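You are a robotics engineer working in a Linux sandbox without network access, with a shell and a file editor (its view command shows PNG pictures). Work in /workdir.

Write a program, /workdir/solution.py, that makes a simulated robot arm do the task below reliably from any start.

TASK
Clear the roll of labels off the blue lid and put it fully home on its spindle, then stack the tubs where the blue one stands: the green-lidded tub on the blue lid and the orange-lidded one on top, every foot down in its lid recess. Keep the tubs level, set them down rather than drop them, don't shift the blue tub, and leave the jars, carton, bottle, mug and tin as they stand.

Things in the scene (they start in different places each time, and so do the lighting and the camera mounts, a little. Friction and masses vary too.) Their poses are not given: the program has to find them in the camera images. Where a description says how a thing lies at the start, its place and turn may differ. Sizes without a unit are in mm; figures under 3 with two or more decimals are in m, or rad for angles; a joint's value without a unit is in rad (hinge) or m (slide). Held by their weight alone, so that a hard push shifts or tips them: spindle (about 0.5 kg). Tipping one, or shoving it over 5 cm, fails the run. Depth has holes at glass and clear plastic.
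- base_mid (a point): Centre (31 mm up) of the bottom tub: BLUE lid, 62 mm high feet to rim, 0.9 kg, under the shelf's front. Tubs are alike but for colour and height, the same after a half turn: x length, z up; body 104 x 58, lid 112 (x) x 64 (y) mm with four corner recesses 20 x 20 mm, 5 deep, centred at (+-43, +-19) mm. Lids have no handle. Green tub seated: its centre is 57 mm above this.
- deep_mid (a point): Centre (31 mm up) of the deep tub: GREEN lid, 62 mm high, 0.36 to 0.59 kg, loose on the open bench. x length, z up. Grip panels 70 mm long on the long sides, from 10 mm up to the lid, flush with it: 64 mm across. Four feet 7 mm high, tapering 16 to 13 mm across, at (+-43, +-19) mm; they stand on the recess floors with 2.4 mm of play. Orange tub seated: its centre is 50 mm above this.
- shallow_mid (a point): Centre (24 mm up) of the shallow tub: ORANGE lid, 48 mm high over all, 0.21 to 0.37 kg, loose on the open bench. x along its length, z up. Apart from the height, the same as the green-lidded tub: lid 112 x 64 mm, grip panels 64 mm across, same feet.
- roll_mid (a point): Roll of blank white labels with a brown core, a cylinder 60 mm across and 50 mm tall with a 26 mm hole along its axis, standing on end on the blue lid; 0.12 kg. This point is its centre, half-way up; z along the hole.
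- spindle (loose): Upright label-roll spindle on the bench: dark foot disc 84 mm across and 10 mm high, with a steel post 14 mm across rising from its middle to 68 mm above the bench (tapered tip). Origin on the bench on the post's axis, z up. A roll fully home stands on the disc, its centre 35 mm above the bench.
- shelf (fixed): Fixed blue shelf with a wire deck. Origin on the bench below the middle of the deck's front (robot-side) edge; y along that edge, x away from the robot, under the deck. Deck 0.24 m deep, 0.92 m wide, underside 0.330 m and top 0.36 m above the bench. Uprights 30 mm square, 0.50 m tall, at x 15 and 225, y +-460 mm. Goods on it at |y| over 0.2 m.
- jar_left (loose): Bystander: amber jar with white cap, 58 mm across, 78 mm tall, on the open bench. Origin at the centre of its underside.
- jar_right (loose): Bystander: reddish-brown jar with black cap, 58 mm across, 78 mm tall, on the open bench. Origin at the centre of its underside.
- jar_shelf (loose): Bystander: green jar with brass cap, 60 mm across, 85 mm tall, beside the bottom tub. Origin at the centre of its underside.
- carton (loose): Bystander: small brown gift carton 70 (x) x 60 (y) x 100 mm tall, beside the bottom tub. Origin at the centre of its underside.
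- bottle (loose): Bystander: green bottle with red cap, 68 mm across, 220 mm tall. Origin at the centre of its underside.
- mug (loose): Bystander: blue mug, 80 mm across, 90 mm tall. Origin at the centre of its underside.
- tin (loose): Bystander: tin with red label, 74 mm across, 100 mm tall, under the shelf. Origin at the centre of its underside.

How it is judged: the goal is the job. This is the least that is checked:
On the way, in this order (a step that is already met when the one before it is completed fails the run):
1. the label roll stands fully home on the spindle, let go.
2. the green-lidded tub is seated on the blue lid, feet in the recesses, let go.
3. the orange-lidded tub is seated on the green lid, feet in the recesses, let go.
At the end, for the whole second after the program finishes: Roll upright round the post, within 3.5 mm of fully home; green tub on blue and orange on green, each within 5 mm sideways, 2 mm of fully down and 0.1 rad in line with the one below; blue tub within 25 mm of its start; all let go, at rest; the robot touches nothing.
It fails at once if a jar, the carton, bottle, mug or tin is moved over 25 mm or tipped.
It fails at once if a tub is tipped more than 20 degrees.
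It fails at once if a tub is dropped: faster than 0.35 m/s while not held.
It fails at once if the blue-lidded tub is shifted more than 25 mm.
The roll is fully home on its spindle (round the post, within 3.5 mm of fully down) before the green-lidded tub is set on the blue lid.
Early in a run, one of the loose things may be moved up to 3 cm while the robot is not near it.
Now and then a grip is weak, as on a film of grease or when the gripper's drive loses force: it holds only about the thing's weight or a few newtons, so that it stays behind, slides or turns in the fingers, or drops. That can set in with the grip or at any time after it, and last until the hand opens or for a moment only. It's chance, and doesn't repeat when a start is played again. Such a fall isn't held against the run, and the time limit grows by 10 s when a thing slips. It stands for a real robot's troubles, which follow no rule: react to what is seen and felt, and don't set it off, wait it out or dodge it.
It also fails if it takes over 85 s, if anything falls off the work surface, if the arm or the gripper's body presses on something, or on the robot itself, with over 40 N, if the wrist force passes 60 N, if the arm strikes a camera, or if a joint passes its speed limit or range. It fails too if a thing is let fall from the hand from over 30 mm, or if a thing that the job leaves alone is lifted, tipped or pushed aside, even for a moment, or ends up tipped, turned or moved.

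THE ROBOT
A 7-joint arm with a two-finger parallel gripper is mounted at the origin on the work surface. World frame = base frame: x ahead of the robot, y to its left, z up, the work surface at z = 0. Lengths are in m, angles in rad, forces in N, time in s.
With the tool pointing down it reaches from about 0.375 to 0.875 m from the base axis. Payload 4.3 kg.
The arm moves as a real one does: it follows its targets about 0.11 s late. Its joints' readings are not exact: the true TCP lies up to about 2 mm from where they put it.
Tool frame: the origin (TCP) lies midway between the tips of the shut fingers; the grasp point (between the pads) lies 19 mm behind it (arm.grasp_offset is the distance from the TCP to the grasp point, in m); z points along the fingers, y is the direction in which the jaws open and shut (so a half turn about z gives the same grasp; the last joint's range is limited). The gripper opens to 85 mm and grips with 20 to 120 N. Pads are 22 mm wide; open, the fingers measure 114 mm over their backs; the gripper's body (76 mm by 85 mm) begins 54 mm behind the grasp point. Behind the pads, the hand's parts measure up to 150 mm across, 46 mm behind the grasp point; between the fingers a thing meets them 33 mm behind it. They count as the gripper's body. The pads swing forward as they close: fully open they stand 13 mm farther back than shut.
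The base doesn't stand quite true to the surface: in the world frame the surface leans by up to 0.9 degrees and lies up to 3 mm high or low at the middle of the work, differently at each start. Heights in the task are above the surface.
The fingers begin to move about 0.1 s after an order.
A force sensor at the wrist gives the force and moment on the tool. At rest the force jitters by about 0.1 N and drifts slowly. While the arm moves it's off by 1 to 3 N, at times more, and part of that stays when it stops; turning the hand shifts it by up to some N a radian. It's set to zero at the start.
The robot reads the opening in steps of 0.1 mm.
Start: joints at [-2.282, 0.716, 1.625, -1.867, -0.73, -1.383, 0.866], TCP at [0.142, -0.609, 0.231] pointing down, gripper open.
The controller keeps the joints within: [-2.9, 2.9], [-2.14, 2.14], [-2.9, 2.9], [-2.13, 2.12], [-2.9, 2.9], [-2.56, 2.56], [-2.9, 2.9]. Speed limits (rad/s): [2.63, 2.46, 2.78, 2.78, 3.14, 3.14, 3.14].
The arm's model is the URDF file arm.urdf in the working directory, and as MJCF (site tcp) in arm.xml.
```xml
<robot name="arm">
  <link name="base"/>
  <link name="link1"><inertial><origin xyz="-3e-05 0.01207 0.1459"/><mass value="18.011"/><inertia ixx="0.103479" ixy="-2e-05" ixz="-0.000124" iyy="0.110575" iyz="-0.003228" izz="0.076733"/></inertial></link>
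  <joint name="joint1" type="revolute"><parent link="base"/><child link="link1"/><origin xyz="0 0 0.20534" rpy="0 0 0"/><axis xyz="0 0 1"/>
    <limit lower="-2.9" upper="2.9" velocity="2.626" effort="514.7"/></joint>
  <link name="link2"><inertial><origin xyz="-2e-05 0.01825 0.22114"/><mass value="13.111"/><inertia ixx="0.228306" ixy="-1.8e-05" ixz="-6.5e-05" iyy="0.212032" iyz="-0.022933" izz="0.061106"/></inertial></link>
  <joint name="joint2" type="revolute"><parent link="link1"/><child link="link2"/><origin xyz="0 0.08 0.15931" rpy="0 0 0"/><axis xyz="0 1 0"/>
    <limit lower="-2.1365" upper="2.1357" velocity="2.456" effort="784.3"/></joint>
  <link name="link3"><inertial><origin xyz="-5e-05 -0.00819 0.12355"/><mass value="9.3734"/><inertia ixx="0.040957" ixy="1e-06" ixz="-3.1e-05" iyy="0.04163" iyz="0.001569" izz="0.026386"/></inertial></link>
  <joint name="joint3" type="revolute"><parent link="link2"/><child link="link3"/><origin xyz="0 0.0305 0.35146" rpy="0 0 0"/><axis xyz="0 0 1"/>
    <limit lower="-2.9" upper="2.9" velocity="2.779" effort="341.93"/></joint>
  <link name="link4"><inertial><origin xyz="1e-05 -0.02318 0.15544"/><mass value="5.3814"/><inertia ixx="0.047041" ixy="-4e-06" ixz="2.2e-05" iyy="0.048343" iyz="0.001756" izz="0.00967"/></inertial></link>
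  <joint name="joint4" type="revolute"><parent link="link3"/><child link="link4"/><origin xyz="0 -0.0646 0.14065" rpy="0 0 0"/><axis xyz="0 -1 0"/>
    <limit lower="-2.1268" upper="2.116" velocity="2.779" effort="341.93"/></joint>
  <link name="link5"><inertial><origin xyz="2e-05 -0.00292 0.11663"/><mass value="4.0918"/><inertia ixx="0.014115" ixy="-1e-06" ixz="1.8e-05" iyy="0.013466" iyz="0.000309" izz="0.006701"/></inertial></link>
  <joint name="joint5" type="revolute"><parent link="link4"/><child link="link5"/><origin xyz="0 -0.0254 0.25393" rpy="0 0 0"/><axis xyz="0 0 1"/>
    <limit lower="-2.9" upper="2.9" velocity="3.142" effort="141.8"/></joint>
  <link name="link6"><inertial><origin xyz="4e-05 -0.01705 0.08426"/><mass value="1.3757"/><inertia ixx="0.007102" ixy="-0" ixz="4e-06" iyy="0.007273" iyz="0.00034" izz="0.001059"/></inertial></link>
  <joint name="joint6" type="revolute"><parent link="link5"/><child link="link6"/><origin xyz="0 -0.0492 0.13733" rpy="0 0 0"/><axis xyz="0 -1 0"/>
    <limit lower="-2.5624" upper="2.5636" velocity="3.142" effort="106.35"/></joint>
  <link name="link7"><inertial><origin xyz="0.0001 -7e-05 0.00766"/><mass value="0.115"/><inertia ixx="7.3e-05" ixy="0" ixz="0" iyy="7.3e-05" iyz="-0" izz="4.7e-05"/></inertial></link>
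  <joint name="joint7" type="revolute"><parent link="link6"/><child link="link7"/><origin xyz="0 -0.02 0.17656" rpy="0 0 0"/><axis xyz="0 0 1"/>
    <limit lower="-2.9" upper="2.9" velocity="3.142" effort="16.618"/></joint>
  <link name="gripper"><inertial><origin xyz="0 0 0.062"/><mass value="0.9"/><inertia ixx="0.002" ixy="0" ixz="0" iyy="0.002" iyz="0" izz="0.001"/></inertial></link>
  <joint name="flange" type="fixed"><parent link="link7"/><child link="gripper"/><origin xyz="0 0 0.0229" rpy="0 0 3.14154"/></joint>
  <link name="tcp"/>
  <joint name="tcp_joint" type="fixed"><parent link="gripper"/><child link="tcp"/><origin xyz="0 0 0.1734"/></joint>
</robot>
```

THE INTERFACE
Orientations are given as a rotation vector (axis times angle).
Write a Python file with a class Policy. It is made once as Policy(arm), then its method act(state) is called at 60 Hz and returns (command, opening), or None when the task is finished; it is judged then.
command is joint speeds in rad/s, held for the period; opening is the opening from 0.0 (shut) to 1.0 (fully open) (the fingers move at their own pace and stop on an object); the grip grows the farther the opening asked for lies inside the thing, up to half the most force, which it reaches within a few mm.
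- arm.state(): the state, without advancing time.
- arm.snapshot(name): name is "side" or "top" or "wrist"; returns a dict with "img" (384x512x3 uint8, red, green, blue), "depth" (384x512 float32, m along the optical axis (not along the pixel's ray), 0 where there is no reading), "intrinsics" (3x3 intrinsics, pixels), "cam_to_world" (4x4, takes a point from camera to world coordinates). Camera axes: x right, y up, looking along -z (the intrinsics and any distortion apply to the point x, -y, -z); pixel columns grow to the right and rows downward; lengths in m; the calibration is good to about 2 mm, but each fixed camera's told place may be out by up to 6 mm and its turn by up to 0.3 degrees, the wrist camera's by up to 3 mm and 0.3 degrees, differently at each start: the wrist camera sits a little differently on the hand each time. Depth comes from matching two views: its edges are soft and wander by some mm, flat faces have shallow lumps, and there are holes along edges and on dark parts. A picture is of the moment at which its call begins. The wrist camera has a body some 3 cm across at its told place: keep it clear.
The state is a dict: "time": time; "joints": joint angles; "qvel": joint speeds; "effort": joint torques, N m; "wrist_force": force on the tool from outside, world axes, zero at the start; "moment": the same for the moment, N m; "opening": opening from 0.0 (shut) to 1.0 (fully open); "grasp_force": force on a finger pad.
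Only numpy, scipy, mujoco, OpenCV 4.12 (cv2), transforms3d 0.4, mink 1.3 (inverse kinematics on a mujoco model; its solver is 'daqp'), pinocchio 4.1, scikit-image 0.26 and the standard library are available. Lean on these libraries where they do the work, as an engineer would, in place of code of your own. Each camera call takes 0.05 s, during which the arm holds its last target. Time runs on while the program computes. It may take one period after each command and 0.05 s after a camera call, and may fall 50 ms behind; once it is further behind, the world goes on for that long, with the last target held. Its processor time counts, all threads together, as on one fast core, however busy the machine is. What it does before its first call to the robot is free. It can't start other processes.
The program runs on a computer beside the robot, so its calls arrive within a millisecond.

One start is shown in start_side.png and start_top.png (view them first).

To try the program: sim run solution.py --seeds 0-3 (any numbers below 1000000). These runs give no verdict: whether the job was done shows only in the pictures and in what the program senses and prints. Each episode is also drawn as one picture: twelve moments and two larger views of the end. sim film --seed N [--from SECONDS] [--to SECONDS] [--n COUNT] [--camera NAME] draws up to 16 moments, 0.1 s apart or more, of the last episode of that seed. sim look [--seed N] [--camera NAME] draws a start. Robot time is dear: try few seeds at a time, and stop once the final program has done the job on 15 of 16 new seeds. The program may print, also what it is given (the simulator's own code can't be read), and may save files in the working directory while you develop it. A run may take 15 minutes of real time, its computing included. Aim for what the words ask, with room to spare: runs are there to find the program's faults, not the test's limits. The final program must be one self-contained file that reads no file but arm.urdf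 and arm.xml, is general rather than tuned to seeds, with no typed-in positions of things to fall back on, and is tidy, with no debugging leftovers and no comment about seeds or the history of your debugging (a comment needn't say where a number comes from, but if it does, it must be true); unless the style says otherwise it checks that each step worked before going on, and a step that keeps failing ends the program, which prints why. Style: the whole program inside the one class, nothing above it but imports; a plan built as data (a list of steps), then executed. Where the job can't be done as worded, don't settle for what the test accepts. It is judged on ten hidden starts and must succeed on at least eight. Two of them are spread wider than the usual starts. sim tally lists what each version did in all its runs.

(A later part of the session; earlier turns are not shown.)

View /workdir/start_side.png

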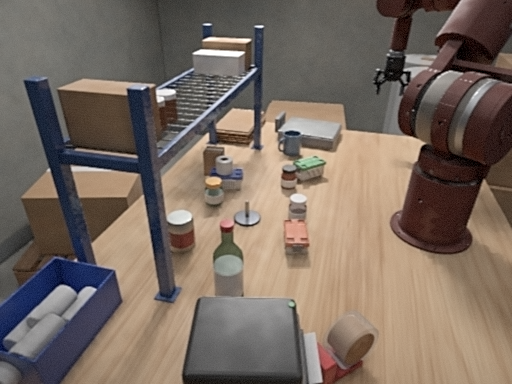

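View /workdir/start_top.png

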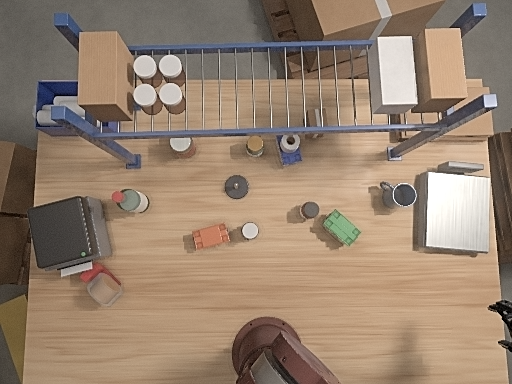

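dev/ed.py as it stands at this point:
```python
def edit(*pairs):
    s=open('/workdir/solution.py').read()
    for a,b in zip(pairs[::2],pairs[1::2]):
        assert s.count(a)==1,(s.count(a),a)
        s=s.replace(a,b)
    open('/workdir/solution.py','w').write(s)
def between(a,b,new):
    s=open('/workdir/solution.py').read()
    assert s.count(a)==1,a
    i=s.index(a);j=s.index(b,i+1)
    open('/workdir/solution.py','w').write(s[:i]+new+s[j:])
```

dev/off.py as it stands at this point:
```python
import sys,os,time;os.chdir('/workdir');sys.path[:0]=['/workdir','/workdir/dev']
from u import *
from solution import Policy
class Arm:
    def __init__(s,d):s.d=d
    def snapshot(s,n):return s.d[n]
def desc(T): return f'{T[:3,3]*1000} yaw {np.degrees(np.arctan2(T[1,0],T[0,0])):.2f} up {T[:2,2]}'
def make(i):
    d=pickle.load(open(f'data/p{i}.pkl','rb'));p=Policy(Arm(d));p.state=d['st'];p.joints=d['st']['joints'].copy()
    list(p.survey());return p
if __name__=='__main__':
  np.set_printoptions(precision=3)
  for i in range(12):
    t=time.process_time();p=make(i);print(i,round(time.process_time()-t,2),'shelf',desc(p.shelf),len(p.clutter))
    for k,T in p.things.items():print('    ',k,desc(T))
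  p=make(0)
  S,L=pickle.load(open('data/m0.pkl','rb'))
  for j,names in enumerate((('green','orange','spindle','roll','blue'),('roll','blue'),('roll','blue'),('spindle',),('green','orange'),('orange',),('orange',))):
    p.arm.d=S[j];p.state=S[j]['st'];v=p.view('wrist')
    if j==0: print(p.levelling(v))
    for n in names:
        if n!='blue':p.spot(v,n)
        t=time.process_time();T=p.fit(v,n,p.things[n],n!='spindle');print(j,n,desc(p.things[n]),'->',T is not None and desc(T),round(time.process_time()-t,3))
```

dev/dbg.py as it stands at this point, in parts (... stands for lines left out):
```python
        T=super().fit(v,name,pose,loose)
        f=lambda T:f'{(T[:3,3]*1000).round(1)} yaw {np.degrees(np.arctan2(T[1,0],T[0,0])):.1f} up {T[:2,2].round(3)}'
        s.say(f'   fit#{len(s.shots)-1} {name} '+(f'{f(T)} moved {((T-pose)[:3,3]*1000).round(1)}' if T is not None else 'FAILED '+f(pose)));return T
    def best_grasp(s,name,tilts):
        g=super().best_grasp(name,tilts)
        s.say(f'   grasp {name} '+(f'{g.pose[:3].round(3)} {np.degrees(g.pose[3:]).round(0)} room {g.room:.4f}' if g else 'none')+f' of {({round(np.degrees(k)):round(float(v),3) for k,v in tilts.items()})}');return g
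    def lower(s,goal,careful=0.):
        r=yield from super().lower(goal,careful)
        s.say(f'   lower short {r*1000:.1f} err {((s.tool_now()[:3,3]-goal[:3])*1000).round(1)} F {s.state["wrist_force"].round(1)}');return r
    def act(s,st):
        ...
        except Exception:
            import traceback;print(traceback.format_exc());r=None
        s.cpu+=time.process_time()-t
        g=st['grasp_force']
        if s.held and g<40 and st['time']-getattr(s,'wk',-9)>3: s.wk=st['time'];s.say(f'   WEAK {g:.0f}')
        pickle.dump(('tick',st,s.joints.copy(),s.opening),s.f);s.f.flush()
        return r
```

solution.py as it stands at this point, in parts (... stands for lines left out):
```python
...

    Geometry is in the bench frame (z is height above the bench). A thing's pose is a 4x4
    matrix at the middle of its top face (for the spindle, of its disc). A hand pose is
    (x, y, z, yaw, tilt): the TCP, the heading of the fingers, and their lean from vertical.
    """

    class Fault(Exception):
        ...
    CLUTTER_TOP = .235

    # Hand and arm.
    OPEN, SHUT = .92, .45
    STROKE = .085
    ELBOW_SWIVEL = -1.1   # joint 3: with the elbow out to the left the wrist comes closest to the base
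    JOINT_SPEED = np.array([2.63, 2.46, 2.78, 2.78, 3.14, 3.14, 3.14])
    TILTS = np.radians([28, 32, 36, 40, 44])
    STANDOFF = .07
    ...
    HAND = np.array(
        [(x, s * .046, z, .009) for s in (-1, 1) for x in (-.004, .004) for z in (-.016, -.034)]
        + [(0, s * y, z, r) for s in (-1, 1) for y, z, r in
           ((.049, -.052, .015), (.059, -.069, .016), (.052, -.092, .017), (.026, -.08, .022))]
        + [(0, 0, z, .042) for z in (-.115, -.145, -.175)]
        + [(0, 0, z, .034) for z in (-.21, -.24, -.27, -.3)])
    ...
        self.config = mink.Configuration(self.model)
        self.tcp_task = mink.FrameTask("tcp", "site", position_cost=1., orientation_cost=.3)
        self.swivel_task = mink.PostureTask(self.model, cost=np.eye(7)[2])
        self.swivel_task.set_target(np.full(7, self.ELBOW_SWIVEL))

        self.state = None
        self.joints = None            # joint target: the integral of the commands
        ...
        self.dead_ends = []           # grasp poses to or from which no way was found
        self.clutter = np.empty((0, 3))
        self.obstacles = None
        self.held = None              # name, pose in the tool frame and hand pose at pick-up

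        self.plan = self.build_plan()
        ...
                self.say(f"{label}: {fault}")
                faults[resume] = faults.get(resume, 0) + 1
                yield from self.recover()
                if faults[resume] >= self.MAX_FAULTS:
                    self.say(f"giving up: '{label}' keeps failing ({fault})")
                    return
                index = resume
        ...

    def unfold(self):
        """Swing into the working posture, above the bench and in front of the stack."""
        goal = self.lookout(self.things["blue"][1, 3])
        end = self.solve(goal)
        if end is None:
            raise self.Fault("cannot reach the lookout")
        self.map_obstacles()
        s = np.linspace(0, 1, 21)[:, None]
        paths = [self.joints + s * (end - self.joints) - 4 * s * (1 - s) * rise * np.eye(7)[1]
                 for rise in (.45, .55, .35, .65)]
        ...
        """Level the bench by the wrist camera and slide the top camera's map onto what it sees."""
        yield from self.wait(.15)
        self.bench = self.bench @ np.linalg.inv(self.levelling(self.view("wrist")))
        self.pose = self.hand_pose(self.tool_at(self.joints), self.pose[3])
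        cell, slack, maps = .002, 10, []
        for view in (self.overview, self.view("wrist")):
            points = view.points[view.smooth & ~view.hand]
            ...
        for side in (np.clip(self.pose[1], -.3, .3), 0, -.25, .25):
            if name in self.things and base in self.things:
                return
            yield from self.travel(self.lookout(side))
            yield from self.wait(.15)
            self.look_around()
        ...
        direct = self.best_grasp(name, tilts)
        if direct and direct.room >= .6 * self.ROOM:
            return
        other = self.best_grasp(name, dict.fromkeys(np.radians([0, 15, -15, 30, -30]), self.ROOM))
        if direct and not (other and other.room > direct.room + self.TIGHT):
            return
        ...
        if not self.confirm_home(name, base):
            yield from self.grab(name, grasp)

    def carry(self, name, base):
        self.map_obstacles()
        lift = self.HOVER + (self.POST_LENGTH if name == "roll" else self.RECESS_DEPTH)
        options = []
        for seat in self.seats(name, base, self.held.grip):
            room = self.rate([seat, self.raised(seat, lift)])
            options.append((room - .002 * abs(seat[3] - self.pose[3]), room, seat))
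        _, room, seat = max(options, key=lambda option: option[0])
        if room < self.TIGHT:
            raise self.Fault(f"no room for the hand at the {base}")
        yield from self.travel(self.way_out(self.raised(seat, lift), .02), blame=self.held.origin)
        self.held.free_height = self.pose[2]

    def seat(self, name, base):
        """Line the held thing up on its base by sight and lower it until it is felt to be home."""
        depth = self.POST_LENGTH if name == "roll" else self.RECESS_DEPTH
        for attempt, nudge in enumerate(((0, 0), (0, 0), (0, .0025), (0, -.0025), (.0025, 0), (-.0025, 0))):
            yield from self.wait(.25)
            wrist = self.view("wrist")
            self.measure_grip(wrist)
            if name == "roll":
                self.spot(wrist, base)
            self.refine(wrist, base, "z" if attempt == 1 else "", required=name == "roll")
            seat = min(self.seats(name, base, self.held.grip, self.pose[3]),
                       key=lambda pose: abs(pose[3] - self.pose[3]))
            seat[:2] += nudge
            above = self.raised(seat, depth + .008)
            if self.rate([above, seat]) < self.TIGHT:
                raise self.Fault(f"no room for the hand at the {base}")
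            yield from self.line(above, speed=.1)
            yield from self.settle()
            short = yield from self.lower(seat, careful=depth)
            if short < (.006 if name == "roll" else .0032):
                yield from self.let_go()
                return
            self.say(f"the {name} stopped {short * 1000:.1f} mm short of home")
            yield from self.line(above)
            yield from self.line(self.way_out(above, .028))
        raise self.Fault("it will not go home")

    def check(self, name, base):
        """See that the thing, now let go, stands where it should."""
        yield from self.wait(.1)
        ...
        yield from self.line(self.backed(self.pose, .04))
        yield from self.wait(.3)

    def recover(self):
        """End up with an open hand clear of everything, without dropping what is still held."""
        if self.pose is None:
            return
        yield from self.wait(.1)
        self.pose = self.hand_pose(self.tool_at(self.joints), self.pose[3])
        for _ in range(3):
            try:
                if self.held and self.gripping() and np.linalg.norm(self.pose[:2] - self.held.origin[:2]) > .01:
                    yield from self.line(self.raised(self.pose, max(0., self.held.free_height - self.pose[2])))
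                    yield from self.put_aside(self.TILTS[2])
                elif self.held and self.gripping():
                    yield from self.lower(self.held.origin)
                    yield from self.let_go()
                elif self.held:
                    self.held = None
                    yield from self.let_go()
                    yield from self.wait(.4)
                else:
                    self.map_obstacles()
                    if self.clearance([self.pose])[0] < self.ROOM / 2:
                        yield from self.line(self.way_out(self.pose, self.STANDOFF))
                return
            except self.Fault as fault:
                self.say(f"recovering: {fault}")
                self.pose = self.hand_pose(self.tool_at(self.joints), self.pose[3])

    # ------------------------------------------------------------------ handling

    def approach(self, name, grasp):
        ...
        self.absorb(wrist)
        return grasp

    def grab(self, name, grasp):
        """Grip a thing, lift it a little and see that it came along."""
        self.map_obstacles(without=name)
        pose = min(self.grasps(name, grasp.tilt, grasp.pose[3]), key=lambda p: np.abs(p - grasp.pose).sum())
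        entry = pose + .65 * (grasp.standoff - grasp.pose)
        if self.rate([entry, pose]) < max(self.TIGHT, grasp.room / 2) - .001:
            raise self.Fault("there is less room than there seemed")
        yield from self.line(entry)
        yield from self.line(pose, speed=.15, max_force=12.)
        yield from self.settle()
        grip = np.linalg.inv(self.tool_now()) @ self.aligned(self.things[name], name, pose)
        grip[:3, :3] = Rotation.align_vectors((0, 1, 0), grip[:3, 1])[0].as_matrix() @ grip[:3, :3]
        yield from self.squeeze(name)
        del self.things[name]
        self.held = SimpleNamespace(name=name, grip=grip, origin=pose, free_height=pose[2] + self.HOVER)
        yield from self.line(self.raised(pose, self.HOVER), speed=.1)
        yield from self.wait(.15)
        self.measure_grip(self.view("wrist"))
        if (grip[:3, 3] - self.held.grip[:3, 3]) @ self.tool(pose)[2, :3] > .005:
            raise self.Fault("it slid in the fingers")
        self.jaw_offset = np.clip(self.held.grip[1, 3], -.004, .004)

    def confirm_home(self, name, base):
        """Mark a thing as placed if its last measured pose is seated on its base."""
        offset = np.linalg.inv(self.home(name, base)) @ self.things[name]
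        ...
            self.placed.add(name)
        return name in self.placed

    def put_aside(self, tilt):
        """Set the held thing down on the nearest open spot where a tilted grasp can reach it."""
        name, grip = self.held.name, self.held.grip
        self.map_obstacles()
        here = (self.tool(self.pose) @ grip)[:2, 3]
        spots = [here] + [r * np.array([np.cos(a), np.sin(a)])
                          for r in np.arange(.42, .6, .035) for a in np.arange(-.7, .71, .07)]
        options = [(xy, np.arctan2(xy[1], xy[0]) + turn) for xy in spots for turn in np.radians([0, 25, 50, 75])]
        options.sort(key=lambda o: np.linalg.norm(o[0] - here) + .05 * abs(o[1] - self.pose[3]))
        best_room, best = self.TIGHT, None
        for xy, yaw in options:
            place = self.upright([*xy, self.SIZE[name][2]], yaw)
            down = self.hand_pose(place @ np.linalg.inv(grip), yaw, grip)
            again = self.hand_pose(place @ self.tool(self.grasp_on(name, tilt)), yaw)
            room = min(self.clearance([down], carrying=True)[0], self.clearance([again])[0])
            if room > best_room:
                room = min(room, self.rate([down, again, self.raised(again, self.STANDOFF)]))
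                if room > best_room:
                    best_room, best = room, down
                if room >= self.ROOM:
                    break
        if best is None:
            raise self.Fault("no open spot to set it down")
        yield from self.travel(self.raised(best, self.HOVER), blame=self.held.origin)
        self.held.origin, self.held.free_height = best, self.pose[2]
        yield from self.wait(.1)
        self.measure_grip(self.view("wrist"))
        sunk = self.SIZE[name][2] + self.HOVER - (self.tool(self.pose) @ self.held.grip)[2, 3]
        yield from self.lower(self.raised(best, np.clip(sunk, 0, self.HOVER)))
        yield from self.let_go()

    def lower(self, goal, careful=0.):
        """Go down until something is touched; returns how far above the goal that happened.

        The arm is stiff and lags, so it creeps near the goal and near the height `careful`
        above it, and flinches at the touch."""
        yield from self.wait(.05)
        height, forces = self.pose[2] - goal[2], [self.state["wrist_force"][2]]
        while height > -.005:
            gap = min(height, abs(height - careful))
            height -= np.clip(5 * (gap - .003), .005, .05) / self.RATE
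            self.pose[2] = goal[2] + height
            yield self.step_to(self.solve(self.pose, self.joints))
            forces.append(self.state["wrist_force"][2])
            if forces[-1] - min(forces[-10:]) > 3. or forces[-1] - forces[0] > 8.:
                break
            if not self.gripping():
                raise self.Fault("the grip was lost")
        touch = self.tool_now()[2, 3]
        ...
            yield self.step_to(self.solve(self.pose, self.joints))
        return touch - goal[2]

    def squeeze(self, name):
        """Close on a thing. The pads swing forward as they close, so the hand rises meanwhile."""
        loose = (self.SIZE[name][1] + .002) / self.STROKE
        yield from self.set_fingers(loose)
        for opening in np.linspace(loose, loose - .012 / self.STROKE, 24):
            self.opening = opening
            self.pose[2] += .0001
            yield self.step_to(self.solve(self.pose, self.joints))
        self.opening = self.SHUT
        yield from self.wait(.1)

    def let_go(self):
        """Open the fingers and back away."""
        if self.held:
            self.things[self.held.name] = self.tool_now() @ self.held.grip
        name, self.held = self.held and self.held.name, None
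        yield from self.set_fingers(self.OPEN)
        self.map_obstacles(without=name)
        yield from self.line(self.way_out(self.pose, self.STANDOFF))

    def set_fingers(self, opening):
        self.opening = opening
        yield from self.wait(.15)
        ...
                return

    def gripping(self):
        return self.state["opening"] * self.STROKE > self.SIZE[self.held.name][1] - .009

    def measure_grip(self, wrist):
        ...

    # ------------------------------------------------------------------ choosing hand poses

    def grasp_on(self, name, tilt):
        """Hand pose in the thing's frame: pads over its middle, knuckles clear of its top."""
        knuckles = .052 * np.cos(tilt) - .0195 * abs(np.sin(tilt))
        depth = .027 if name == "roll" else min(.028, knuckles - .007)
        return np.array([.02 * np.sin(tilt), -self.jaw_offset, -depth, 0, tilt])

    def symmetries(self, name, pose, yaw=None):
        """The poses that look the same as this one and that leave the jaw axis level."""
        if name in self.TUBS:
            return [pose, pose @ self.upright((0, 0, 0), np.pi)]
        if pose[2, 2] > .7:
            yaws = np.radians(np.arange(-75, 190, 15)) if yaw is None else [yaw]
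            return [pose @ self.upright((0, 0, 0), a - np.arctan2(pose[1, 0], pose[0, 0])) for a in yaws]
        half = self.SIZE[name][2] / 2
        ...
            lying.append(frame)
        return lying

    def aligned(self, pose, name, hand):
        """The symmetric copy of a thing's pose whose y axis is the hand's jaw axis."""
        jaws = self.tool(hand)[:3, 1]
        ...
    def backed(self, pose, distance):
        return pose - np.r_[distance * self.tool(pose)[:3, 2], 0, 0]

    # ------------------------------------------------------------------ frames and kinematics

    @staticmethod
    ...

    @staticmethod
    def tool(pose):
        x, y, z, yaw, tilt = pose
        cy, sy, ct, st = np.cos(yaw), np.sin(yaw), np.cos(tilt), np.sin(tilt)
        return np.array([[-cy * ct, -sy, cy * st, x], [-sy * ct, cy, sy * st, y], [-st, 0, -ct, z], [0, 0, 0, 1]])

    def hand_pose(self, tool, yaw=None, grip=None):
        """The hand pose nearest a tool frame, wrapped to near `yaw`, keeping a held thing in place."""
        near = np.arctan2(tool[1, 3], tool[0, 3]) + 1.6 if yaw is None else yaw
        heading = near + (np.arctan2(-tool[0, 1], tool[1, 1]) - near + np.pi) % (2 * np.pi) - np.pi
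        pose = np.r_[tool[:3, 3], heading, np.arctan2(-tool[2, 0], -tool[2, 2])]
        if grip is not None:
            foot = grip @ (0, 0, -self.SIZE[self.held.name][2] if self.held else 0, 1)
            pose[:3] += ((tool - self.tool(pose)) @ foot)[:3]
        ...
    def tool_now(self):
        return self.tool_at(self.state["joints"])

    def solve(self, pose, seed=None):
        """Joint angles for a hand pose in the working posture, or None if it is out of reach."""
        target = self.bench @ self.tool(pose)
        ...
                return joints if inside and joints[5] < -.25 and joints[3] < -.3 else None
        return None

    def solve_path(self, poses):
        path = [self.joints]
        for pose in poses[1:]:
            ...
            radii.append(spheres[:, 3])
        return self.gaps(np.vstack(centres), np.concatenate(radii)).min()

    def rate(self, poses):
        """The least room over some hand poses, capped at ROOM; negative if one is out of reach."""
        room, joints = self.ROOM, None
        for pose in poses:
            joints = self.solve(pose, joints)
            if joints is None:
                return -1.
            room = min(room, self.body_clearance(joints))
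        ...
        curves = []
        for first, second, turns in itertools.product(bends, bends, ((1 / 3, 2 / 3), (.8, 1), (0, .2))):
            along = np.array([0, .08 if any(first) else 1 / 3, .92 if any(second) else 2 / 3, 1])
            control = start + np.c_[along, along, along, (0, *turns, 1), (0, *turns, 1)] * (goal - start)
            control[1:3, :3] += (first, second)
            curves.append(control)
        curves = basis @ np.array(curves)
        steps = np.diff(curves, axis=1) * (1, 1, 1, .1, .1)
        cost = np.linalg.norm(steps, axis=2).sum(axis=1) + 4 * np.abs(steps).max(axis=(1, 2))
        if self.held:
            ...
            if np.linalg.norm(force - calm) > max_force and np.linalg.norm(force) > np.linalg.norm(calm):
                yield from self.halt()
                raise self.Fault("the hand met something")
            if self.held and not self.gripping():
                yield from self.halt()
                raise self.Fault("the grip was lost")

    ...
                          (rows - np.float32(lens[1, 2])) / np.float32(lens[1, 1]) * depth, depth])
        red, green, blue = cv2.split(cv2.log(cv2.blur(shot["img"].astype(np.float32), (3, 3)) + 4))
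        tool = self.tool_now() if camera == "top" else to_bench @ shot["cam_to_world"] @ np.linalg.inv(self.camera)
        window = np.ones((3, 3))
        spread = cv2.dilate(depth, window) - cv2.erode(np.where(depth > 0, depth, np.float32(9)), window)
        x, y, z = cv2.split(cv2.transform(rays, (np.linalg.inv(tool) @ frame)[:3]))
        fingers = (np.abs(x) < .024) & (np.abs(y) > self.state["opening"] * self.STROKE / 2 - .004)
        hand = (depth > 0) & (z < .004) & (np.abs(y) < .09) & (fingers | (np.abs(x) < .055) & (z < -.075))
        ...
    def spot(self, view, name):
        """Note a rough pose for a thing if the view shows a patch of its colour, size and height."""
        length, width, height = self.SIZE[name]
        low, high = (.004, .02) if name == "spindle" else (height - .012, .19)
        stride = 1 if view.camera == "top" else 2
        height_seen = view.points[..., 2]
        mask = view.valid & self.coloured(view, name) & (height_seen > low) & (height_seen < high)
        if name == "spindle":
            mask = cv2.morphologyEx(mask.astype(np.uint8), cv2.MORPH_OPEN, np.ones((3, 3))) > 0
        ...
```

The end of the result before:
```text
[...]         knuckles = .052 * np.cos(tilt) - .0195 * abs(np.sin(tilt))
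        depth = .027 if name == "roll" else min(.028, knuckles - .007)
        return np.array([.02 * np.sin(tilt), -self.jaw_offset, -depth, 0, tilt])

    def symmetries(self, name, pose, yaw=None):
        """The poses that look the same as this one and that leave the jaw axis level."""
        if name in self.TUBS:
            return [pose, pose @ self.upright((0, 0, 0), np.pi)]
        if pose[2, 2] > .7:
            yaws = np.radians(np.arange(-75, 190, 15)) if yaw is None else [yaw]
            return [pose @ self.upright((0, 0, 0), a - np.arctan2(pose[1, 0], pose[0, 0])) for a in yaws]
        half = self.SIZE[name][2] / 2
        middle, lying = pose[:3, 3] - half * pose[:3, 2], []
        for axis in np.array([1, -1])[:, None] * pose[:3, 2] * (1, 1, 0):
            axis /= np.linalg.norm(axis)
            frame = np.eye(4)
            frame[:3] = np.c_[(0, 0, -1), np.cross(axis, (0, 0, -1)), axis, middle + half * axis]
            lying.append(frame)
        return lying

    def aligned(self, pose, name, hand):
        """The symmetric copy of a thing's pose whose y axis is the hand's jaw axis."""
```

```bash
cd /workdir/dev; python - <<'E'
from ed import *
edit('''        window = np.ones((3, 3))
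        spread = cv2.dilate(depth, window) - cv2.erode(np.where(depth > 0, depth, np.float32(9)), window)
''','''        spread = cv2.morphologyEx(depth, cv2.MORPH_GRADIENT, np.ones((3, 3)))
''',
'''    (x, y, z, yaw, tilt): the TCP, the heading of the fingers, and their lean from vertical.
''','''    (x, y, z, yaw, tilt, swivel): the TCP, the heading of the fingers, their lean from
    vertical, and the angle of joint 3, which sets where the elbow is.
''',
'''    OPEN, SHUT = .92, .45
''','''    OPEN = .9
''',
'''    ELBOW_SWIVEL = -1.1   # joint 3: with the elbow out to the left the wrist comes closest to the base
''','''    SWIVELS = (-1.1, -.6, -.1)   # elbow out to the left for near work, up to clear the shelf
''',
'''           ((.049, -.052, .015), (.059, -.069, .016), (.052, -.092, .017), (.026, -.08, .022))]''',
'''           ((.047, -.049, .014), (.057, -.065, .014), (.055, -.088, .015), (.055, -.11, .014), (.026, -.08, .022))]''',
'''        self.swivel_task.set_target(np.full(7, self.ELBOW_SWIVEL))
''','',
'# name, pose in the tool frame and hand pose at pick-up','# what is in the hand, how it lies there and where it came from',
'''                if faults[resume] >= self.MAX_FAULTS:
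''','''                if self.held:
                    self.say(f"giving up: the {self.held.name} cannot be put down safely")
                    return
                if faults[resume] >= self.MAX_FAULTS:
''',
'''        goal = self.lookout(self.things["blue"][1, 3])
        end = self.solve(goal)
        if end is None:
            raise self.Fault("cannot reach the lookout")
        self.map_obstacles()
''','''        self.map_obstacles()
        goal = self.lookout(self.things["blue"][1, 3])
        end = self.solve(goal)
''',
'''        self.pose = self.hand_pose(self.tool_at(self.joints), self.pose[3])
        cell''','''        self.pose = self.hand_pose(self.tool_at(self.joints), self.pose)
        cell''',
'''            yield from self.travel(self.lookout(side))''','''            self.map_obstacles()
            yield from self.travel(self.lookout(side))''',
'''        other = self.best_grasp(name, dict.fromkeys(np.radians([0, 15, -15, 30, -30]), self.ROOM))''',
'''        other = self.best_grasp(name, dict.fromkeys(np.radians([0, 15, -15, 30, -30]), self.ROOM), (0, .018, -.018))''',
'low, high = (.004, .02) if name == "spindle" else (height - .012, .19)','low, high = (.004, .02) if name == "spindle" else (height - .012, .18 if name == "orange" else .135)',
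'mask = view.valid & self.coloured(view, name) & (height_seen > low)','mask = view.valid & ~view.hand & self.coloured(view, name) & (height_seen > low)',
)
between('    def carry(self','    def check(self','''    def carry(self, name, base):
        """Bring the held thing to where it and its base are both in the wrist camera's view."""
        self.map_obstacles()
        lift = self.HOVER + self.sink(name)
        options = [self.postured(seat, lambda pose: [pose, self.raised(pose, lift)])
                   for seat in self.seats(name, base, self.held.grip)]
        room, seat = max(options, key=lambda o: o[0] - .002 * np.abs(o[1] - self.pose)[3:].sum())
        if room < self.TIGHT:
            raise self.Fault(f"no room for the hand at the {base}")
        yield from self.travel(self.way_out(self.raised(seat, lift), .02), blame=self.held.grasp)
        self.held.free_height = self.pose[2]

    def seat(self, name, base):
        """Line the held thing up on its base by sight and lower it until it is felt to be home."""
        for attempt, nudge in enumerate(((0, 0), (0, 0), (0, .0025), (0, -.0025), (.0025, 0), (-.0025, 0))):
            yield from self.wait(.25)
            wrist = self.view("wrist")
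            self.measure_grip(wrist)
            if name == "roll":
                self.spot(wrist, base)
            self.refine(wrist, base, "z" if attempt == 1 else "", required=name == "roll")
            seat = self.nearest(self.seats(name, base, self.held.grip, self.pose), self.pose)
            seat[:2] += nudge
            above = self.raised(seat, self.sink(name) + .008)
            if self.rate([above, seat], planning=False) < self.TIGHT:
                yield from self.carry(name, base)
                continue
            yield from self.line(above, speed=.1)
            yield from self.settle()
            short = yield from self.lower(seat, careful=self.sink(name))
            if short < (.006 if name == "roll" else .0032):
                yield from self.let_go()
                return
            self.say(f"the {name} stopped {short * 1000:.1f} mm short of home")
            yield from self.line(above)
            yield from self.line(self.way_out(above, .028))
        raise self.Fault("it will not go home")

''')
between('    def recover(self','    # ------------------------------------------------------------------ handling','''    def recover(self):
        """End up with an open hand clear of everything, without dropping what is still held."""
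        for _ in range(3 if self.pose is not None else 0):
            yield from self.wait(.1)
            self.pose = self.hand_pose(self.tool_at(self.joints), self.pose)
            self.pose[5] = self.joints[2]
            try:
                if not self.held:
                    self.map_obstacles()
                    if self.clearance([self.pose])[0] < self.ROOM / 2:
                        yield from self.line(self.way_out(self.pose, self.STANDOFF))
                elif not self.gripping():
                    self.held = None
                    yield from self.let_go()
                    yield from self.wait(.4)
                elif np.linalg.norm(self.pose[:2] - self.held.grasp[:2]) < .01:
                    yield from self.set_down(self.held.place)
                else:
                    yield from self.line(self.raised(self.pose, max(0., self.held.free_height - self.pose[2])))
                    yield from self.put_aside(self.TILTS[2])
                return
            except self.Fault as fault:
                self.say(f"recovering: {fault}")

''')
between('    def grab(self','    def confirm_home','''    def grab(self, name, grasp):
        """Grip a thing, lift it a little and see that it came along."""
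        self.map_obstacles(without=name)
        pose = self.nearest(self.grasps(name, grasp.tilt, grasp.slide, grasp.pose), grasp.pose)
        entry = pose + .65 * (grasp.standoff - grasp.pose)
        if self.rate([entry, pose], planning=False) < max(self.TIGHT, grasp.room / 2) - .001:
            raise self.Fault("there is less room than there seemed")
        yield from self.line(entry)
        yield from self.line(pose, speed=.12, max_force=12.)
        yield from self.squeeze(name)
        tool = self.tool_now()
        place = max(self.symmetries(name, self.things.pop(name), pose), key=lambda copy: copy[:3, 1] @ tool[:3, 1])
        grip = np.linalg.inv(tool) @ place
        grip[:3, :3] = Rotation.align_vectors((0, 1, 0), grip[:3, 1])[0].as_matrix() @ grip[:3, :3]
        self.held = SimpleNamespace(name=name, grip=grip, grasp=pose, place=place, free_height=pose[2] + self.HOVER)
        yield from self.line(self.raised(pose, self.HOVER + .003), speed=.1)
        yield from self.wait(.15)
        self.measure_grip(self.view("wrist"))
        if (grip[:3, 3] - self.held.grip[:3, 3]) @ tool[2, :3] > .004:
            raise self.Fault("it slid in the fingers")
        self.jaw_offset = np.clip(self.held.grip[1, 3], -.004, .004)

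''')
between('    def put_aside(self','    def lower(self','''    def put_aside(self, tilt):
        """Set the held thing down on the nearest open spot where a tilted grasp can reach it."""
        name, grip = self.held.name, self.held.grip
        self.map_obstacles()
        here = (self.tool(self.pose) @ grip)[:2, 3]
        spots = [here] + [r * np.array([np.cos(a), np.sin(a)])
                          for r in np.arange(.42, .6, .035) for a in np.arange(-.7, .71, .07)]
        options = [(xy, np.arctan2(xy[1], xy[0]) + turn) for xy in spots for turn in np.radians([0, 25, 50, 75])]
        options.sort(key=lambda o: np.linalg.norm(o[0] - here) + .05 * abs(o[1] - self.pose[3]))
        best_room, best = self.TIGHT, None
        for xy, yaw in options:
            place = self.upright([*xy, self.SIZE[name][2]], yaw)
            down = self.hand_pose(place @ np.linalg.inv(grip), None, grip)
            again = self.hand_pose(place @ self.tool(self.grasp_on(name, tilt)))
            room = min(self.clearance([down], carrying=True)[0], self.clearance([again])[0])
            if room > best_room:
                room = min(room, self.rate([down, again, self.raised(again, self.STANDOFF)]))
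                if room > best_room:
                    best_room, best = room, (down, place)
                if room >= self.ROOM:
                    break
        if best is None:
            raise self.Fault("no open spot to set it down")
        down, place = best
        yield from self.travel(self.raised(down, self.HOVER + .008), blame=self.held.grasp)
        self.held.grasp, self.held.place = down, place
        wrist = self.view("wrist")
        around = wrist.points[::4, ::4][wrist.smooth[::4, ::4]]
        around = around[np.all(np.abs(around - (*place[:2, 3], 0)) < (.12, .12, .007), axis=1)]
        place[2, 3] += np.median(around[:, 2]) if len(around) else 0.
        yield from self.set_down(place)

    def set_down(self, place):
        """Lower the held thing to a pose just below it, allowing for how it now lies in the hand."""
        yield from self.wait(.1)
        try:
            self.measure_grip(self.view("wrist"))
            doubt = 0.
        except self.Fault:
            doubt = self.HOVER
        down = self.hand_pose(place @ np.linalg.inv(self.held.grip), self.pose, self.held.grip)
        yield from self.line(self.raised(down, np.clip(self.pose[2] - down[2], 0, .01 + doubt)), speed=.1)
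        yield from self.settle()
        yield from self.lower(down, fastest=.005 if doubt else .05)
        yield from self.let_go()

''')
edit('    def lower(self, goal, careful=0.):','    def lower(self, goal, careful=0., fastest=.05):','.005, .05) / self.RATE','.005, fastest) / self.RATE')
between('    def squeeze(self','    def let_go','''    def squeeze(self, name):
        """Close on a thing. Closing pads swing forward and press it down, so they tighten slowly,
        and only once the hand has begun to rise."""
        width = self.SIZE[name][1] / self.STROKE
        yield from self.wait(.25)
        yield from self.set_fingers(width + .02)
        lowest, unloaded = self.tool_now()[2, 3], self.state["wrist_force"][2]
        self.pose[2] = lowest + .001
        for _ in range(2 * self.RATE):
            self.pose[2] += .005 / self.RATE
            yield self.step_to(self.solve(self.pose, self.joints))
            height = self.tool_now()[2, 3]
            lowest = min(lowest, height)
            if (height > lowest + .0002 or self.opening > width) and self.state["wrist_force"][2] - unloaded < 8.:
                self.opening -= .15 / self.RATE
            if self.opening < width - .07:
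                break
        self.opening = width - .15
        yield from self.wait(.1)

''')
edit('self.SIZE[self.held.name][1] - .009','self.SIZE[self.held.name][1] - .008')
between('    def grasp_on(self','    def symmetries','''    def grasp_on(self, name, tilt, slide=0.):
        """Hand pose in the thing's frame: pads `slide` from its middle, knuckles clear of its top."""
        knuckles = .052 * np.cos(tilt) - .0195 * abs(np.sin(tilt))
        depth = .028 if name == "roll" else min(.029, knuckles - .006)
        return np.array([slide + .02 * np.sin(tilt), -self.jaw_offset, -depth, 0, tilt])

''')
edit('def symmetries(self, name, pose, yaw=None):','def symmetries(self, name, pose, like=None):',
'if yaw is None else [yaw]','if like is None else [like[3]]')
between('    def aligned(self','    # ------------------------------------------------------------------ frames','''    def grasps(self, name, tilt, slide, like=None):
        local = self.tool(self.grasp_on(name, tilt, slide))
        return [self.hand_pose(copy @ local, like) for copy in self.symmetries(name, self.things[name], like)]

    def sink(self, name):
        """How far a thing goes down between meeting its base and being home."""
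        return self.POST_LENGTH if name == "roll" else self.RECESS_DEPTH

    def home(self, name, base):
        """Where a thing stands when it is seated on its base."""
        rise = self.SIZE[name][2] - (self.RECESS_DEPTH if name in self.TUBS else 0)
        return self.things[base] @ self.upright((0, 0, rise), 0)

    def seats(self, name, base, grip, like=None):
        return [self.hand_pose(copy @ np.linalg.inv(grip), like, grip)
                for copy in self.symmetries(name, self.home(name, base), like)]

    def tilts_for(self, name, base):
        """The tilts with which the thing can be put on its base, with the room each leaves there."""
        if name == "roll":
            lying = self.things[name][2, 2] < .7
            return dict.fromkeys(self.TILTS[:-3:-1] if lying else self.TILTS, self.ROOM)
        self.map_obstacles(without=name)
        rooms = {}
        for tilt in self.TILTS:
            grip = np.linalg.inv(self.tool(self.grasp_on(name, tilt)))
            rooms[tilt] = max(self.rate([seat, self.raised(seat, self.HOVER + self.sink(name))])
                              for seat in self.seats(name, base, grip))
        most = max(rooms.values())
        if most < self.TIGHT:
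            raise self.Fault(f"no room for the hand at the {base}")
        return {tilt: room for tilt, room in rooms.items() if room >= .75 * most}

    def best_grasp(self, name, tilts, slides=(0.,)):
        """The grasp with the most room; among equals, the earliest listed and the least turned."""
        def passage(pose):
            standoff = self.way_out(pose, self.STANDOFF)
            return [pose, self.raised(pose, self.HOVER), (pose + standoff) / 2, standoff]

        self.map_obstacles(without=name)
        bearing = np.arctan2(*self.things[name][1::-1, 3])
        best = None
        for slide, (tilt, limit) in itertools.product(slides, tilts.items()):
            for pose in sorted(self.grasps(name, tilt, slide), key=lambda p: abs(p[3] - bearing)):
                floor = best.room + .002 if best else self.TIGHT
                shunned = any(np.all(np.abs(pose - end)[:5] < (.012, .012, .012, .1, .1)) for end in self.dead_ends)
                facing_back = pose[3] - bearing > np.pi - 1.6 * abs(tilt)
                limit_here = min(limit, self.clearance([pose])[0])
                if shunned or facing_back or limit_here <= floor:
                    continue
                room, pose = self.postured(pose, passage, limit_here)
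                if room > floor:
                    best = SimpleNamespace(pose=pose, standoff=passage(pose)[-1], tilt=tilt, slide=slide, room=room)
        return best

    def postured(self, pose, passage, enough=ROOM):
        """The room on a passage through a hand pose, and that pose, with the best elbow swivel."""
        options = []
        for swivel in self.SWIVELS:
            trial = np.r_[pose[:5], swivel]
            room = min(enough, self.rate(passage(trial))) if self.rate([trial]) > 0 else -1.
            options.append((room, trial))
            if room >= enough - .001:
                break
        return max(options, key=lambda option: option[0])

    def way_out(self, pose, distance):
        """Straight up, or back along the fingers where that is clearer."""
        ends = (self.raised(pose, distance), self.backed(pose, distance))
        return max(ends, key=lambda end: self.rate([(pose + end) / 2, end], planning=False))

    def lookout(self, y):
        """A pose above the clutter and in front of the shelf."""
        front = (self.shelf @ (0, y - self.shelf[1, 3], 0, 1))[0]
        x = max(front - .13, .49)
        room, pose = self.postured(np.array([x, y, .27, np.arctan2(y, x) + .1, np.radians(20)]), lambda p: [p])
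        if room < self.TIGHT:
            raise self.Fault("there is no clear pose to look from")
        return pose

    @staticmethod
    def nearest(poses, pose):
        return min(poses, key=lambda other: np.abs(other - pose).sum())

    @staticmethod
    def raised(pose, height):
        return pose + (0, 0, height, 0, 0, 0)

    def backed(self, pose, distance):
        return pose - np.r_[distance * self.tool(pose)[:3, 2], 0, 0, 0]

''')
edit('x, y, z, yaw, tilt = pose','x, y, z, yaw, tilt = pose[:5]')
between('    def hand_pose(self','        if grip is not None','''    def hand_pose(self, tool, like=None, grip=None):
        """The hand pose nearest a tool frame, in the posture of `like`, keeping a held thing in place."""
        near, swivel = (np.arctan2(tool[1, 3], tool[0, 3]) + 1.6, self.SWIVELS[0]) if like is None else like[[3, 5]]
        heading = near + (np.arctan2(-tool[0, 1], tool[1, 1]) - near + np.pi) % (2 * np.pi) - np.pi
        pose = np.r_[tool[:3, 3], heading, np.arctan2(-tool[2, 0], -tool[2, 2]), swivel]
''')
between('    def solve(self','    def solve_path','''    def solve(self, pose, seed=None, planning=False):
        """Joint angles for a hand pose, or None if it is out of reach or the wrist is nearly straight.

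        When planning, the margins leave scope for the corrections that a closer look brings."""
        target, swivel = self.bench @ self.tool(pose), pose[5]
        if seed is None:
            wrist = target[:2, 3] - .37 * target[:2, 2]
            bearing = np.arctan2(wrist[1], wrist[0])
            seed = np.array([bearing - .55 * swivel, .6 - .55 * swivel, swivel, -1.7, .3 - 1.1 * swivel, -1.,
                             2.9 + .8 * swivel - .7 * (pose[3] - bearing)])
        self.config.update(seed)
        self.tcp_task.set_target(mink.SE3.from_matrix(target))
        self.swivel_task.set_target(np.full(7, swivel))
        margin, bend = (np.array([.1, .1, .1, .07, .15, .1, .15]), .4) if planning else (.025, .2)
        for _ in range(14):
            step = mink.solve_ik(self.config, [self.tcp_task, self.swivel_task], 1., "daqp", 1e-6, limits=[])
            size = np.abs(step).max()
            self.config.integrate_inplace(step, min(1., .5 / max(size, 1e-9)))
            if size < .004:
                joints = self.config.q
                inside = np.all(np.abs(joints) < self.model.jnt_range[:, 1] - margin)
                return joints if inside and joints[5] < -bend and joints[3] < -bend else None
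        return None

''')
edit('    def rate(self, poses):','    def rate(self, poses, planning=True):','joints = self.solve(pose, joints)\n','joints = self.solve(pose, joints, planning)\n',
'np.c_[along, along, along, (0, *turns, 1), (0, *turns, 1)]','np.column_stack([along] * 3 + [(0, *turns, 1)] * 3)',
'(1, 1, 1, .1, .1)','(1, 1, 1, .1, .1, .1)',
'''            if self.held and not self.gripping():
                yield from self.halt()
''','''            if self.held and not self.gripping():
''')
s=open('dbg.py').read()
s=s.replace("best_grasp(s,name,tilts)","best_grasp(s,name,tilts,*a)").replace("best_grasp(name,tilts)","best_grasp(name,tilts,*a)").replace("goal,careful=0.)","goal,**k)").replace("lower(goal,careful)","lower(goal,**k)")
s=s.replace("room {g.room:.4f}","slide {g.slide} room {g.room:.4f}").replace("+f' of {({round(np.degrees(k)):round(float(v),3) for k,v in tilts.items()})}'","")
s=s.replace("        g=st['grasp_force']\n","        g=st['grasp_force'];F=np.linalg.norm(st['wrist_force'])\n        if F>28 and st['time']-getattr(s,'ff',-9)>.3: s.ff=st['time'];s.say(f'   FORCE {F:.0f}')\n")
open('dbg.py','w').write(s)
E
cat > fake.py <<'E'
# kinematic dry run of the planner on recorded clutter with the job things re-placed at random
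from off import *
from types import SimpleNamespace as NS
from scipy.spatial import cKDTree
from multiprocessing import Pool
class F(Policy):
    def say(s,t):s.msgs.append(f"{s.state['time']:.1f} {t}")
    def view(s,c):
        if not s.fake:return super().view(c)
        return NS(points=np.zeros((8,8,3)),smooth=np.zeros((8,8),bool))
    def look_around(s):pass
    def absorb(s,v):
        if not s.fake:super().absorb(v)
    def spot(s,v,n):
        if not s.fake:super().spot(v,n)
    def refine(s,*a,**k):pass
    def measure_grip(s,w):pass
    def register(s):yield from ()
    def gripping(s):return True
    def lower(s,goal,**k):
        yield from s.line(goal);yield from s.wait(2);return 0
    def follow(s,path,*a,**k):
        s.rooms.append(min(map(s.body_clearance,path[1:])));yield from super().follow(path,*a,**k)
def run(i):
    rng=np.random.default_rng(i);d=pickle.load(open(f'data/p{i%12}.pkl','rb'));p=F(Arm(d));p.fake=False;p.msgs=[];p.rooms=[]
    st=dict(d['st']);p.state=st;p.joints=st['joints'].copy();list(p.survey());p.fake=True;p.plan[0]=(p.register,(),0)
    if i>=12:
        for n in ('spindle','green','orange'):del p.things[n]
        for n in ('spindle','green','orange'):
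            while 1:
                T=p.upright((rng.uniform(.39,p.shelf[0,3]-.05),rng.uniform(-.4,.4),p.SIZE[n][2]),rng.uniform(0,3.14))
                o=np.vstack([p.clutter]+[p.apply(U,p.outline(k,.008)) for k,U in p.things.items()])[:,:2]
                if np.hypot(*T[:2,3])>.42 and cKDTree(o).query(p.apply(T,p.outline(n,.008))[:,:2])[0].min()>.035:break
            p.things[n]=T
    lay={k:(T[:2,3].round(3).tolist(),round(np.degrees(np.arctan2(T[1,0],T[0,0])))) for k,T in p.things.items()}
    t=time.process_time();big=0
    while 1:
        t0=time.process_time();r=p.act(st);dt=time.process_time()-t0;big+=max(0,dt-.017)
        if r is None:break
        st['joints']=p.joints.copy();st['time']+=1/60
    return i,st['time'],big,min(p.rooms),[m for m in p.msgs if ' on ' not in m],lay
if __name__=='__main__':
    R=Pool(4).map(run,range(int(sys.argv[1]),int(sys.argv[2])),1)
    for i,t,c,r,m,lay in R:
        bad=any(':' in x for x in m)
        if bad or c>4:print(i,f'{t:.0f}s cpu {c:.1f} room {r:.4f}',m[:4],m[-1],lay)
    print('done',sum('done' in r[4][-1] for r in R),'of',len(R),'turns',sum('turning' in x for r in R for x in r[4]),'time',np.percentile([r[1] for r in R],[50,100]),'cpu',np.percentile([r[2] for r in R],[50,90,100]),'room',np.percentile([r[3] for r in R],[0,10,50]))
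E
OMP_NUM_THREADS=1 OPENBLAS_NUM_THREADS=1 python fake.py 0 100
```

```text
3 46s cpu 5.7 room 0.0150 ['10.6 turning the green tub first', '28.3 turning the orange tub first', '46.1 done'] 46.1 done {'blue': ([0.655, -0.028], 1), 'spindle': ([0.499, -0.206], 89), 'roll': ([0.659, -0.036], 7), 'green': ([0.519, 0.358], 104), 'orange': ([0.486, 0.126], 176)}
4 28s cpu 2.2 room 0.0200 ['11.4 turning the green tub first', '27.4 turning the orange tub first', '27.4 make_reachable orange: no grasp is both clear and within reach', '27.5 turning the orange tub first'] 27.9 giving up: 'make_reachable orange' keeps failing (no grasp is both clear and within reach) {'blue': ([0.677, -0.022], -3), 'spindle': ([0.456, 0.363], 35), 'roll': ([0.679, -0.026], 1), 'green': ([0.425, 0.077], 169), 'orange': ([0.579, -0.189], 81)}
5 27s cpu 3.9 room 0.0010 ['18.9 turning the orange tub first', '23.1 make_reachable orange: no clear way there', '26.5 turning the orange tub first', '26.5 make_reachable orange: no grasp is both clear and within reach'] 26.9 giving up: 'make_reachable orange' keeps failing (no grasp is both clear and within reach) {'blue': ([0.635, -0.022], 3), 'spindle': ([0.569, 0.089], 2), 'roll': ([0.619, -0.014], 133), 'green': ([0.474, -0.267], 119), 'orange': ([0.529, 0.393], 100)}
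7 11s cpu 1.0 room 0.0228 ['10.5 turning the green tub first', '10.5 make_reachable green: no grasp is both clear and within reach', '10.6 turning the green tub first', '10.6 make_reachable green: no grasp is both clear and within reach'] 11.0 giving up: 'make_reachable green' keeps failing (no grasp is both clear and within reach) {'blue': ([0.672, 0.092], -1), 'spindle': ([0.518, -0.083], 60), 'roll': ([0.676, 0.098], 7), 'green': ([0.568, -0.319], 69), 'orange': ([0.512, 0.185], 157)}
17 28s cpu 1.9 room 0.0204 ['10.8 turning the green tub first', '27.3 turning the orange tub first', '27.3 make_reachable orange: no grasp is both clear and within reach', '27.4 turning the orange tub first'] 27.8 giving up: 'make_reachable orange' keeps failing (no grasp is both clear and within reach) {'blue': ([0.635, -0.022], 3), 'roll': ([0.619, -0.014], 133), 'spindle': ([0.535, -0.271], 100), 'green': ([0.393, -0.197], 109), 'orange': ([0.548, 0.252], 72)}
23 11s cpu 1.2 room 0.0271 ['10.4 turning the green tub first', '10.4 make_reachable green: no grasp is both clear and within reach', '10.5 turning the green tub first', '10.5 make_reachable green: no grasp is both clear and within reach'] 10.9 giving up: 'make_reachable green' keeps failing (no grasp is both clear and within reach) {'blue': ([0.658, 0.085], -3), 'roll': ([0.663, 0.084], 87), 'spindle': ([0.519, 0.113], 23), 'green': ([0.536, -0.267], 107), 'orange': ([0.402, -0.33], 157)}
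26 20s cpu 1.2 room 0.0268 ['19.6 turning the orange tub first', '19.6 make_reachable orange: no grasp is both clear and within reach', '19.7 turning the orange tub first', '19.7 make_reachable orange: no grasp is both clear and within reach'] 20.1 giving up: 'make_reachable orange' keeps failing (no grasp is both clear and within reach) {'blue': ([0.664, 0.021], 3), 'roll': ([0.666, 0.021], 91), 'spindle': ([0.531, 0.25], 99), 'green': ([0.425, 0.005], 62), 'orange': ([0.578, -0.272], 126)}
29 44s cpu 11.6 room 0.0190 ['11.0 turning the green tub first', '15.0 make_reachable green: no clear way there', '18.3 turning the green tub first', '21.7 make_reachable green: no clear way there'] 44.2 giving up: 'make_reachable green' keeps failing (no clear way there) {'blue': ([0.635, -0.022], 3), 'roll': ([0.619, -0.014], 133), 'spindle': ([0.431, 0.23], 111), 'green': ([0.559, 0.289], 114), 'orange': ([0.445, -0.005], 49)}
44 47s cpu 4.5 room 0.0129 ['11.0 turning the green tub first', '28.7 turning the orange tub first', '46.6 done'] 46.6 done {'blue': ([0.669, 0.007], 2), 'roll': ([0.657, 0.005], 0), 'spindle': ([0.414, -0.194], 73), 'green': ([0.573, 0.341], 129), 'orange': ([0.394, 0.238], 162)}
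47 11s cpu 0.7 room 0.0264 ['10.5 turning the green tub first', '10.5 make_reachable green: no grasp is both clear and within reach', '10.6 turning the green tub first', '10.6 make_reachable green: no grasp is both clear and within reach'] 11.0 giving up: 'make_reachable green' keeps failing (no grasp is both clear and within reach) {'blue': ([0.658, 0.085], -3), 'roll': ([0.663, 0.084], 87), 'spindle': ([0.528, 0.203], 84), 'green': ([0.558, -0.245], 110), 'orange': ([0.514, -0.038], 117)}
48 12s cpu 0.8 room 0.0211 ['11.9 turning the green tub first', '11.9 make_reachable green: no grasp is both clear and within reach', '12.0 turning the green tub first', '12.0 make_reachable green: no grasp is both clear and within reach'] 12.4 giving up: 'make_reachable green' keeps failing (no grasp is both clear and within reach) {'blue': ([0.687, 0.066], -3), 'roll': ([0.687, 0.068], 1), 'spindle': ([0.433, -0.316], 15), 'green': ([0.584, -0.342], 83), 'orange': ([0.448, 0.285], 163)}
55 28s cpu 1.7 room 0.0138 ['10.8 turning the green tub first', '27.4 turning the orange tub first', '27.4 make_reachable orange: no grasp is both clear and within reach', '27.5 turning the orange tub first'] 27.9 giving up: 'make_reachable orange' keeps failing (no grasp is both clear and within reach) {'blue': ([0.672, 0.092], -1), 'roll': ([0.676, 0.098], 7), 'spindle': ([0.557, 0.297], 39), 'green': ([0.436, -0.006], 136), 'orange': ([0.587, -0.104], 78)}
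61 20s cpu 2.4 room 0.0239 ['19.7 turning the orange tub first', '19.7 make_reachable orange: no grasp is both clear and within reach', '19.8 turning the orange tub first', '19.8 make_reachable orange: no grasp is both clear and within reach'] 20.2 giving up: 'make_reachable orange' keeps failing (no grasp is both clear and within reach) {'blue': ([0.671, 0.033], -3), 'roll': ([0.661, 0.032], 167), 'spindle': ([0.421, 0.326], 91), 'green': ([0.514, 0.006], 161), 'orange': ([0.551, -0.296], 109)}
67 30s cpu 1.7 room 0.0082 ['11.5 turning the green tub first', '29.1 turning the orange tub first', '29.1 make_reachable orange: no grasp is both clear and within reach', '29.2 turning the orange tub first'] 29.6 giving up: 'make_reachable orange' keeps failing (no grasp is both clear and within reach) {'blue': ([0.672, 0.092], -1), 'roll': ([0.676, 0.098], 7), 'spindle': ([0.473, -0.298], 92), 'green': ([0.554, 0.283], 174), 'orange': ([0.585, -0.12], 116)}
76 40s cpu 4.4 room 0.0138 ['21.0 turning the orange tub first', '39.6 done'] 39.6 done {'blue': ([0.677, -0.022], -3), 'roll': ([0.679, -0.026], 1), 'spindle': ([0.556, 0.388], 123), 'green': ([0.538, -0.338], 56), 'orange': ([0.59, 0.241], 92)}
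77 11s cpu 0.8 room 0.0225 ['10.4 turning the green tub first', '10.4 make_reachable green: no grasp is both clear and within reach', '10.5 turning the green tub first', '10.5 make_reachable green: no grasp is both clear and within reach'] 10.9 giving up: 'make_reachable green' keeps failing (no grasp is both clear and within reach) {'blue': ([0.635, -0.022], 3), 'roll': ([0.619, -0.014], 133), 'spindle': ([0.526, 0.207], 109), 'green': ([0.531, -0.28], 117), 'orange': ([0.488, 0.011], 94)}
89 58s cpu 11.0 room 0.0099 ['10.5 turning the green tub first', '26.2 turning the orange tub first', '30.3 make_reachable orange: no clear way there', '33.6 turning the orange tub first'] 58.4 giving up: 'make_reachable orange' keeps failing (no clear way there) {'blue': ([0.635, -0.022], 3), 'roll': ([0.619, -0.014], 133), 'spindle': ([0.489, 0.216], 132), 'green': ([0.42, -0.004], 170), 'orange': ([0.528, 0.347], 80)}
91 11s cpu 1.5 room 0.0228 ['10.8 turning the green tub first', '10.8 make_reachable green: no grasp is both clear and within reach', '10.9 turning the green tub first', '10.9 make_reachable green: no grasp is both clear and within reach'] 11.3 giving up: 'make_reachable green' keeps failing (no grasp is both clear and within reach) {'blue': ([0.672, 0.092], -1), 'roll': ([0.676, 0.098], 7), 'spindle': ([0.449, 0.268], 163), 'green': ([0.577, -0.091], 75), 'orange': ([0.533, 0.164], 53)}
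92 47s cpu 4.5 room 0.0171 ['11.2 turning the green tub first', '29.5 turning the orange tub first', '47.2 done'] 47.2 done {'blue': ([0.669, 0.007], 2), 'roll': ([0.657, 0.005], 0), 'spindle': ([0.398, -0.279], 36), 'green': ([0.584, 0.227], 99), 'orange': ([0.416, 0.334], 136)}
94 12s cpu 1.1 room 0.0265 ['11.1 turning the green tub first', '11.1 make_reachable green: no grasp is both clear and within reach', '11.2 turning the green tub first', '11.2 make_reachable green: no grasp is both clear and within reach'] 11.6 giving up: 'make_reachable green' keeps failing (no grasp is both clear and within reach) {'blue': ([0.677, -0.087], -2), 'roll': ([0.671, -0.085], 175), 'spindle': ([0.506, 0.309], 55), 'green': ([0.57, -0.287], 85), 'orange': ([0.461, 0.01], 29)}
97 39s cpu 4.4 room 0.0062 ['11.0 turning the green tub first', '39.0 done'] 39.0 done {'blue': ([0.671, 0.033], -3), 'roll': ([0.661, 0.032], 167), 'spindle': ([0.584, -0.256], 134), 'green': ([0.567, -0.112], 85), 'orange': ([0.497, 0.077], 39)}
done 84 of 100 turns 178 time [36.8083 58.4333] cpu [ 1.8153  3.7451 11.6491] room [0.001  0.0125 0.0176]
```

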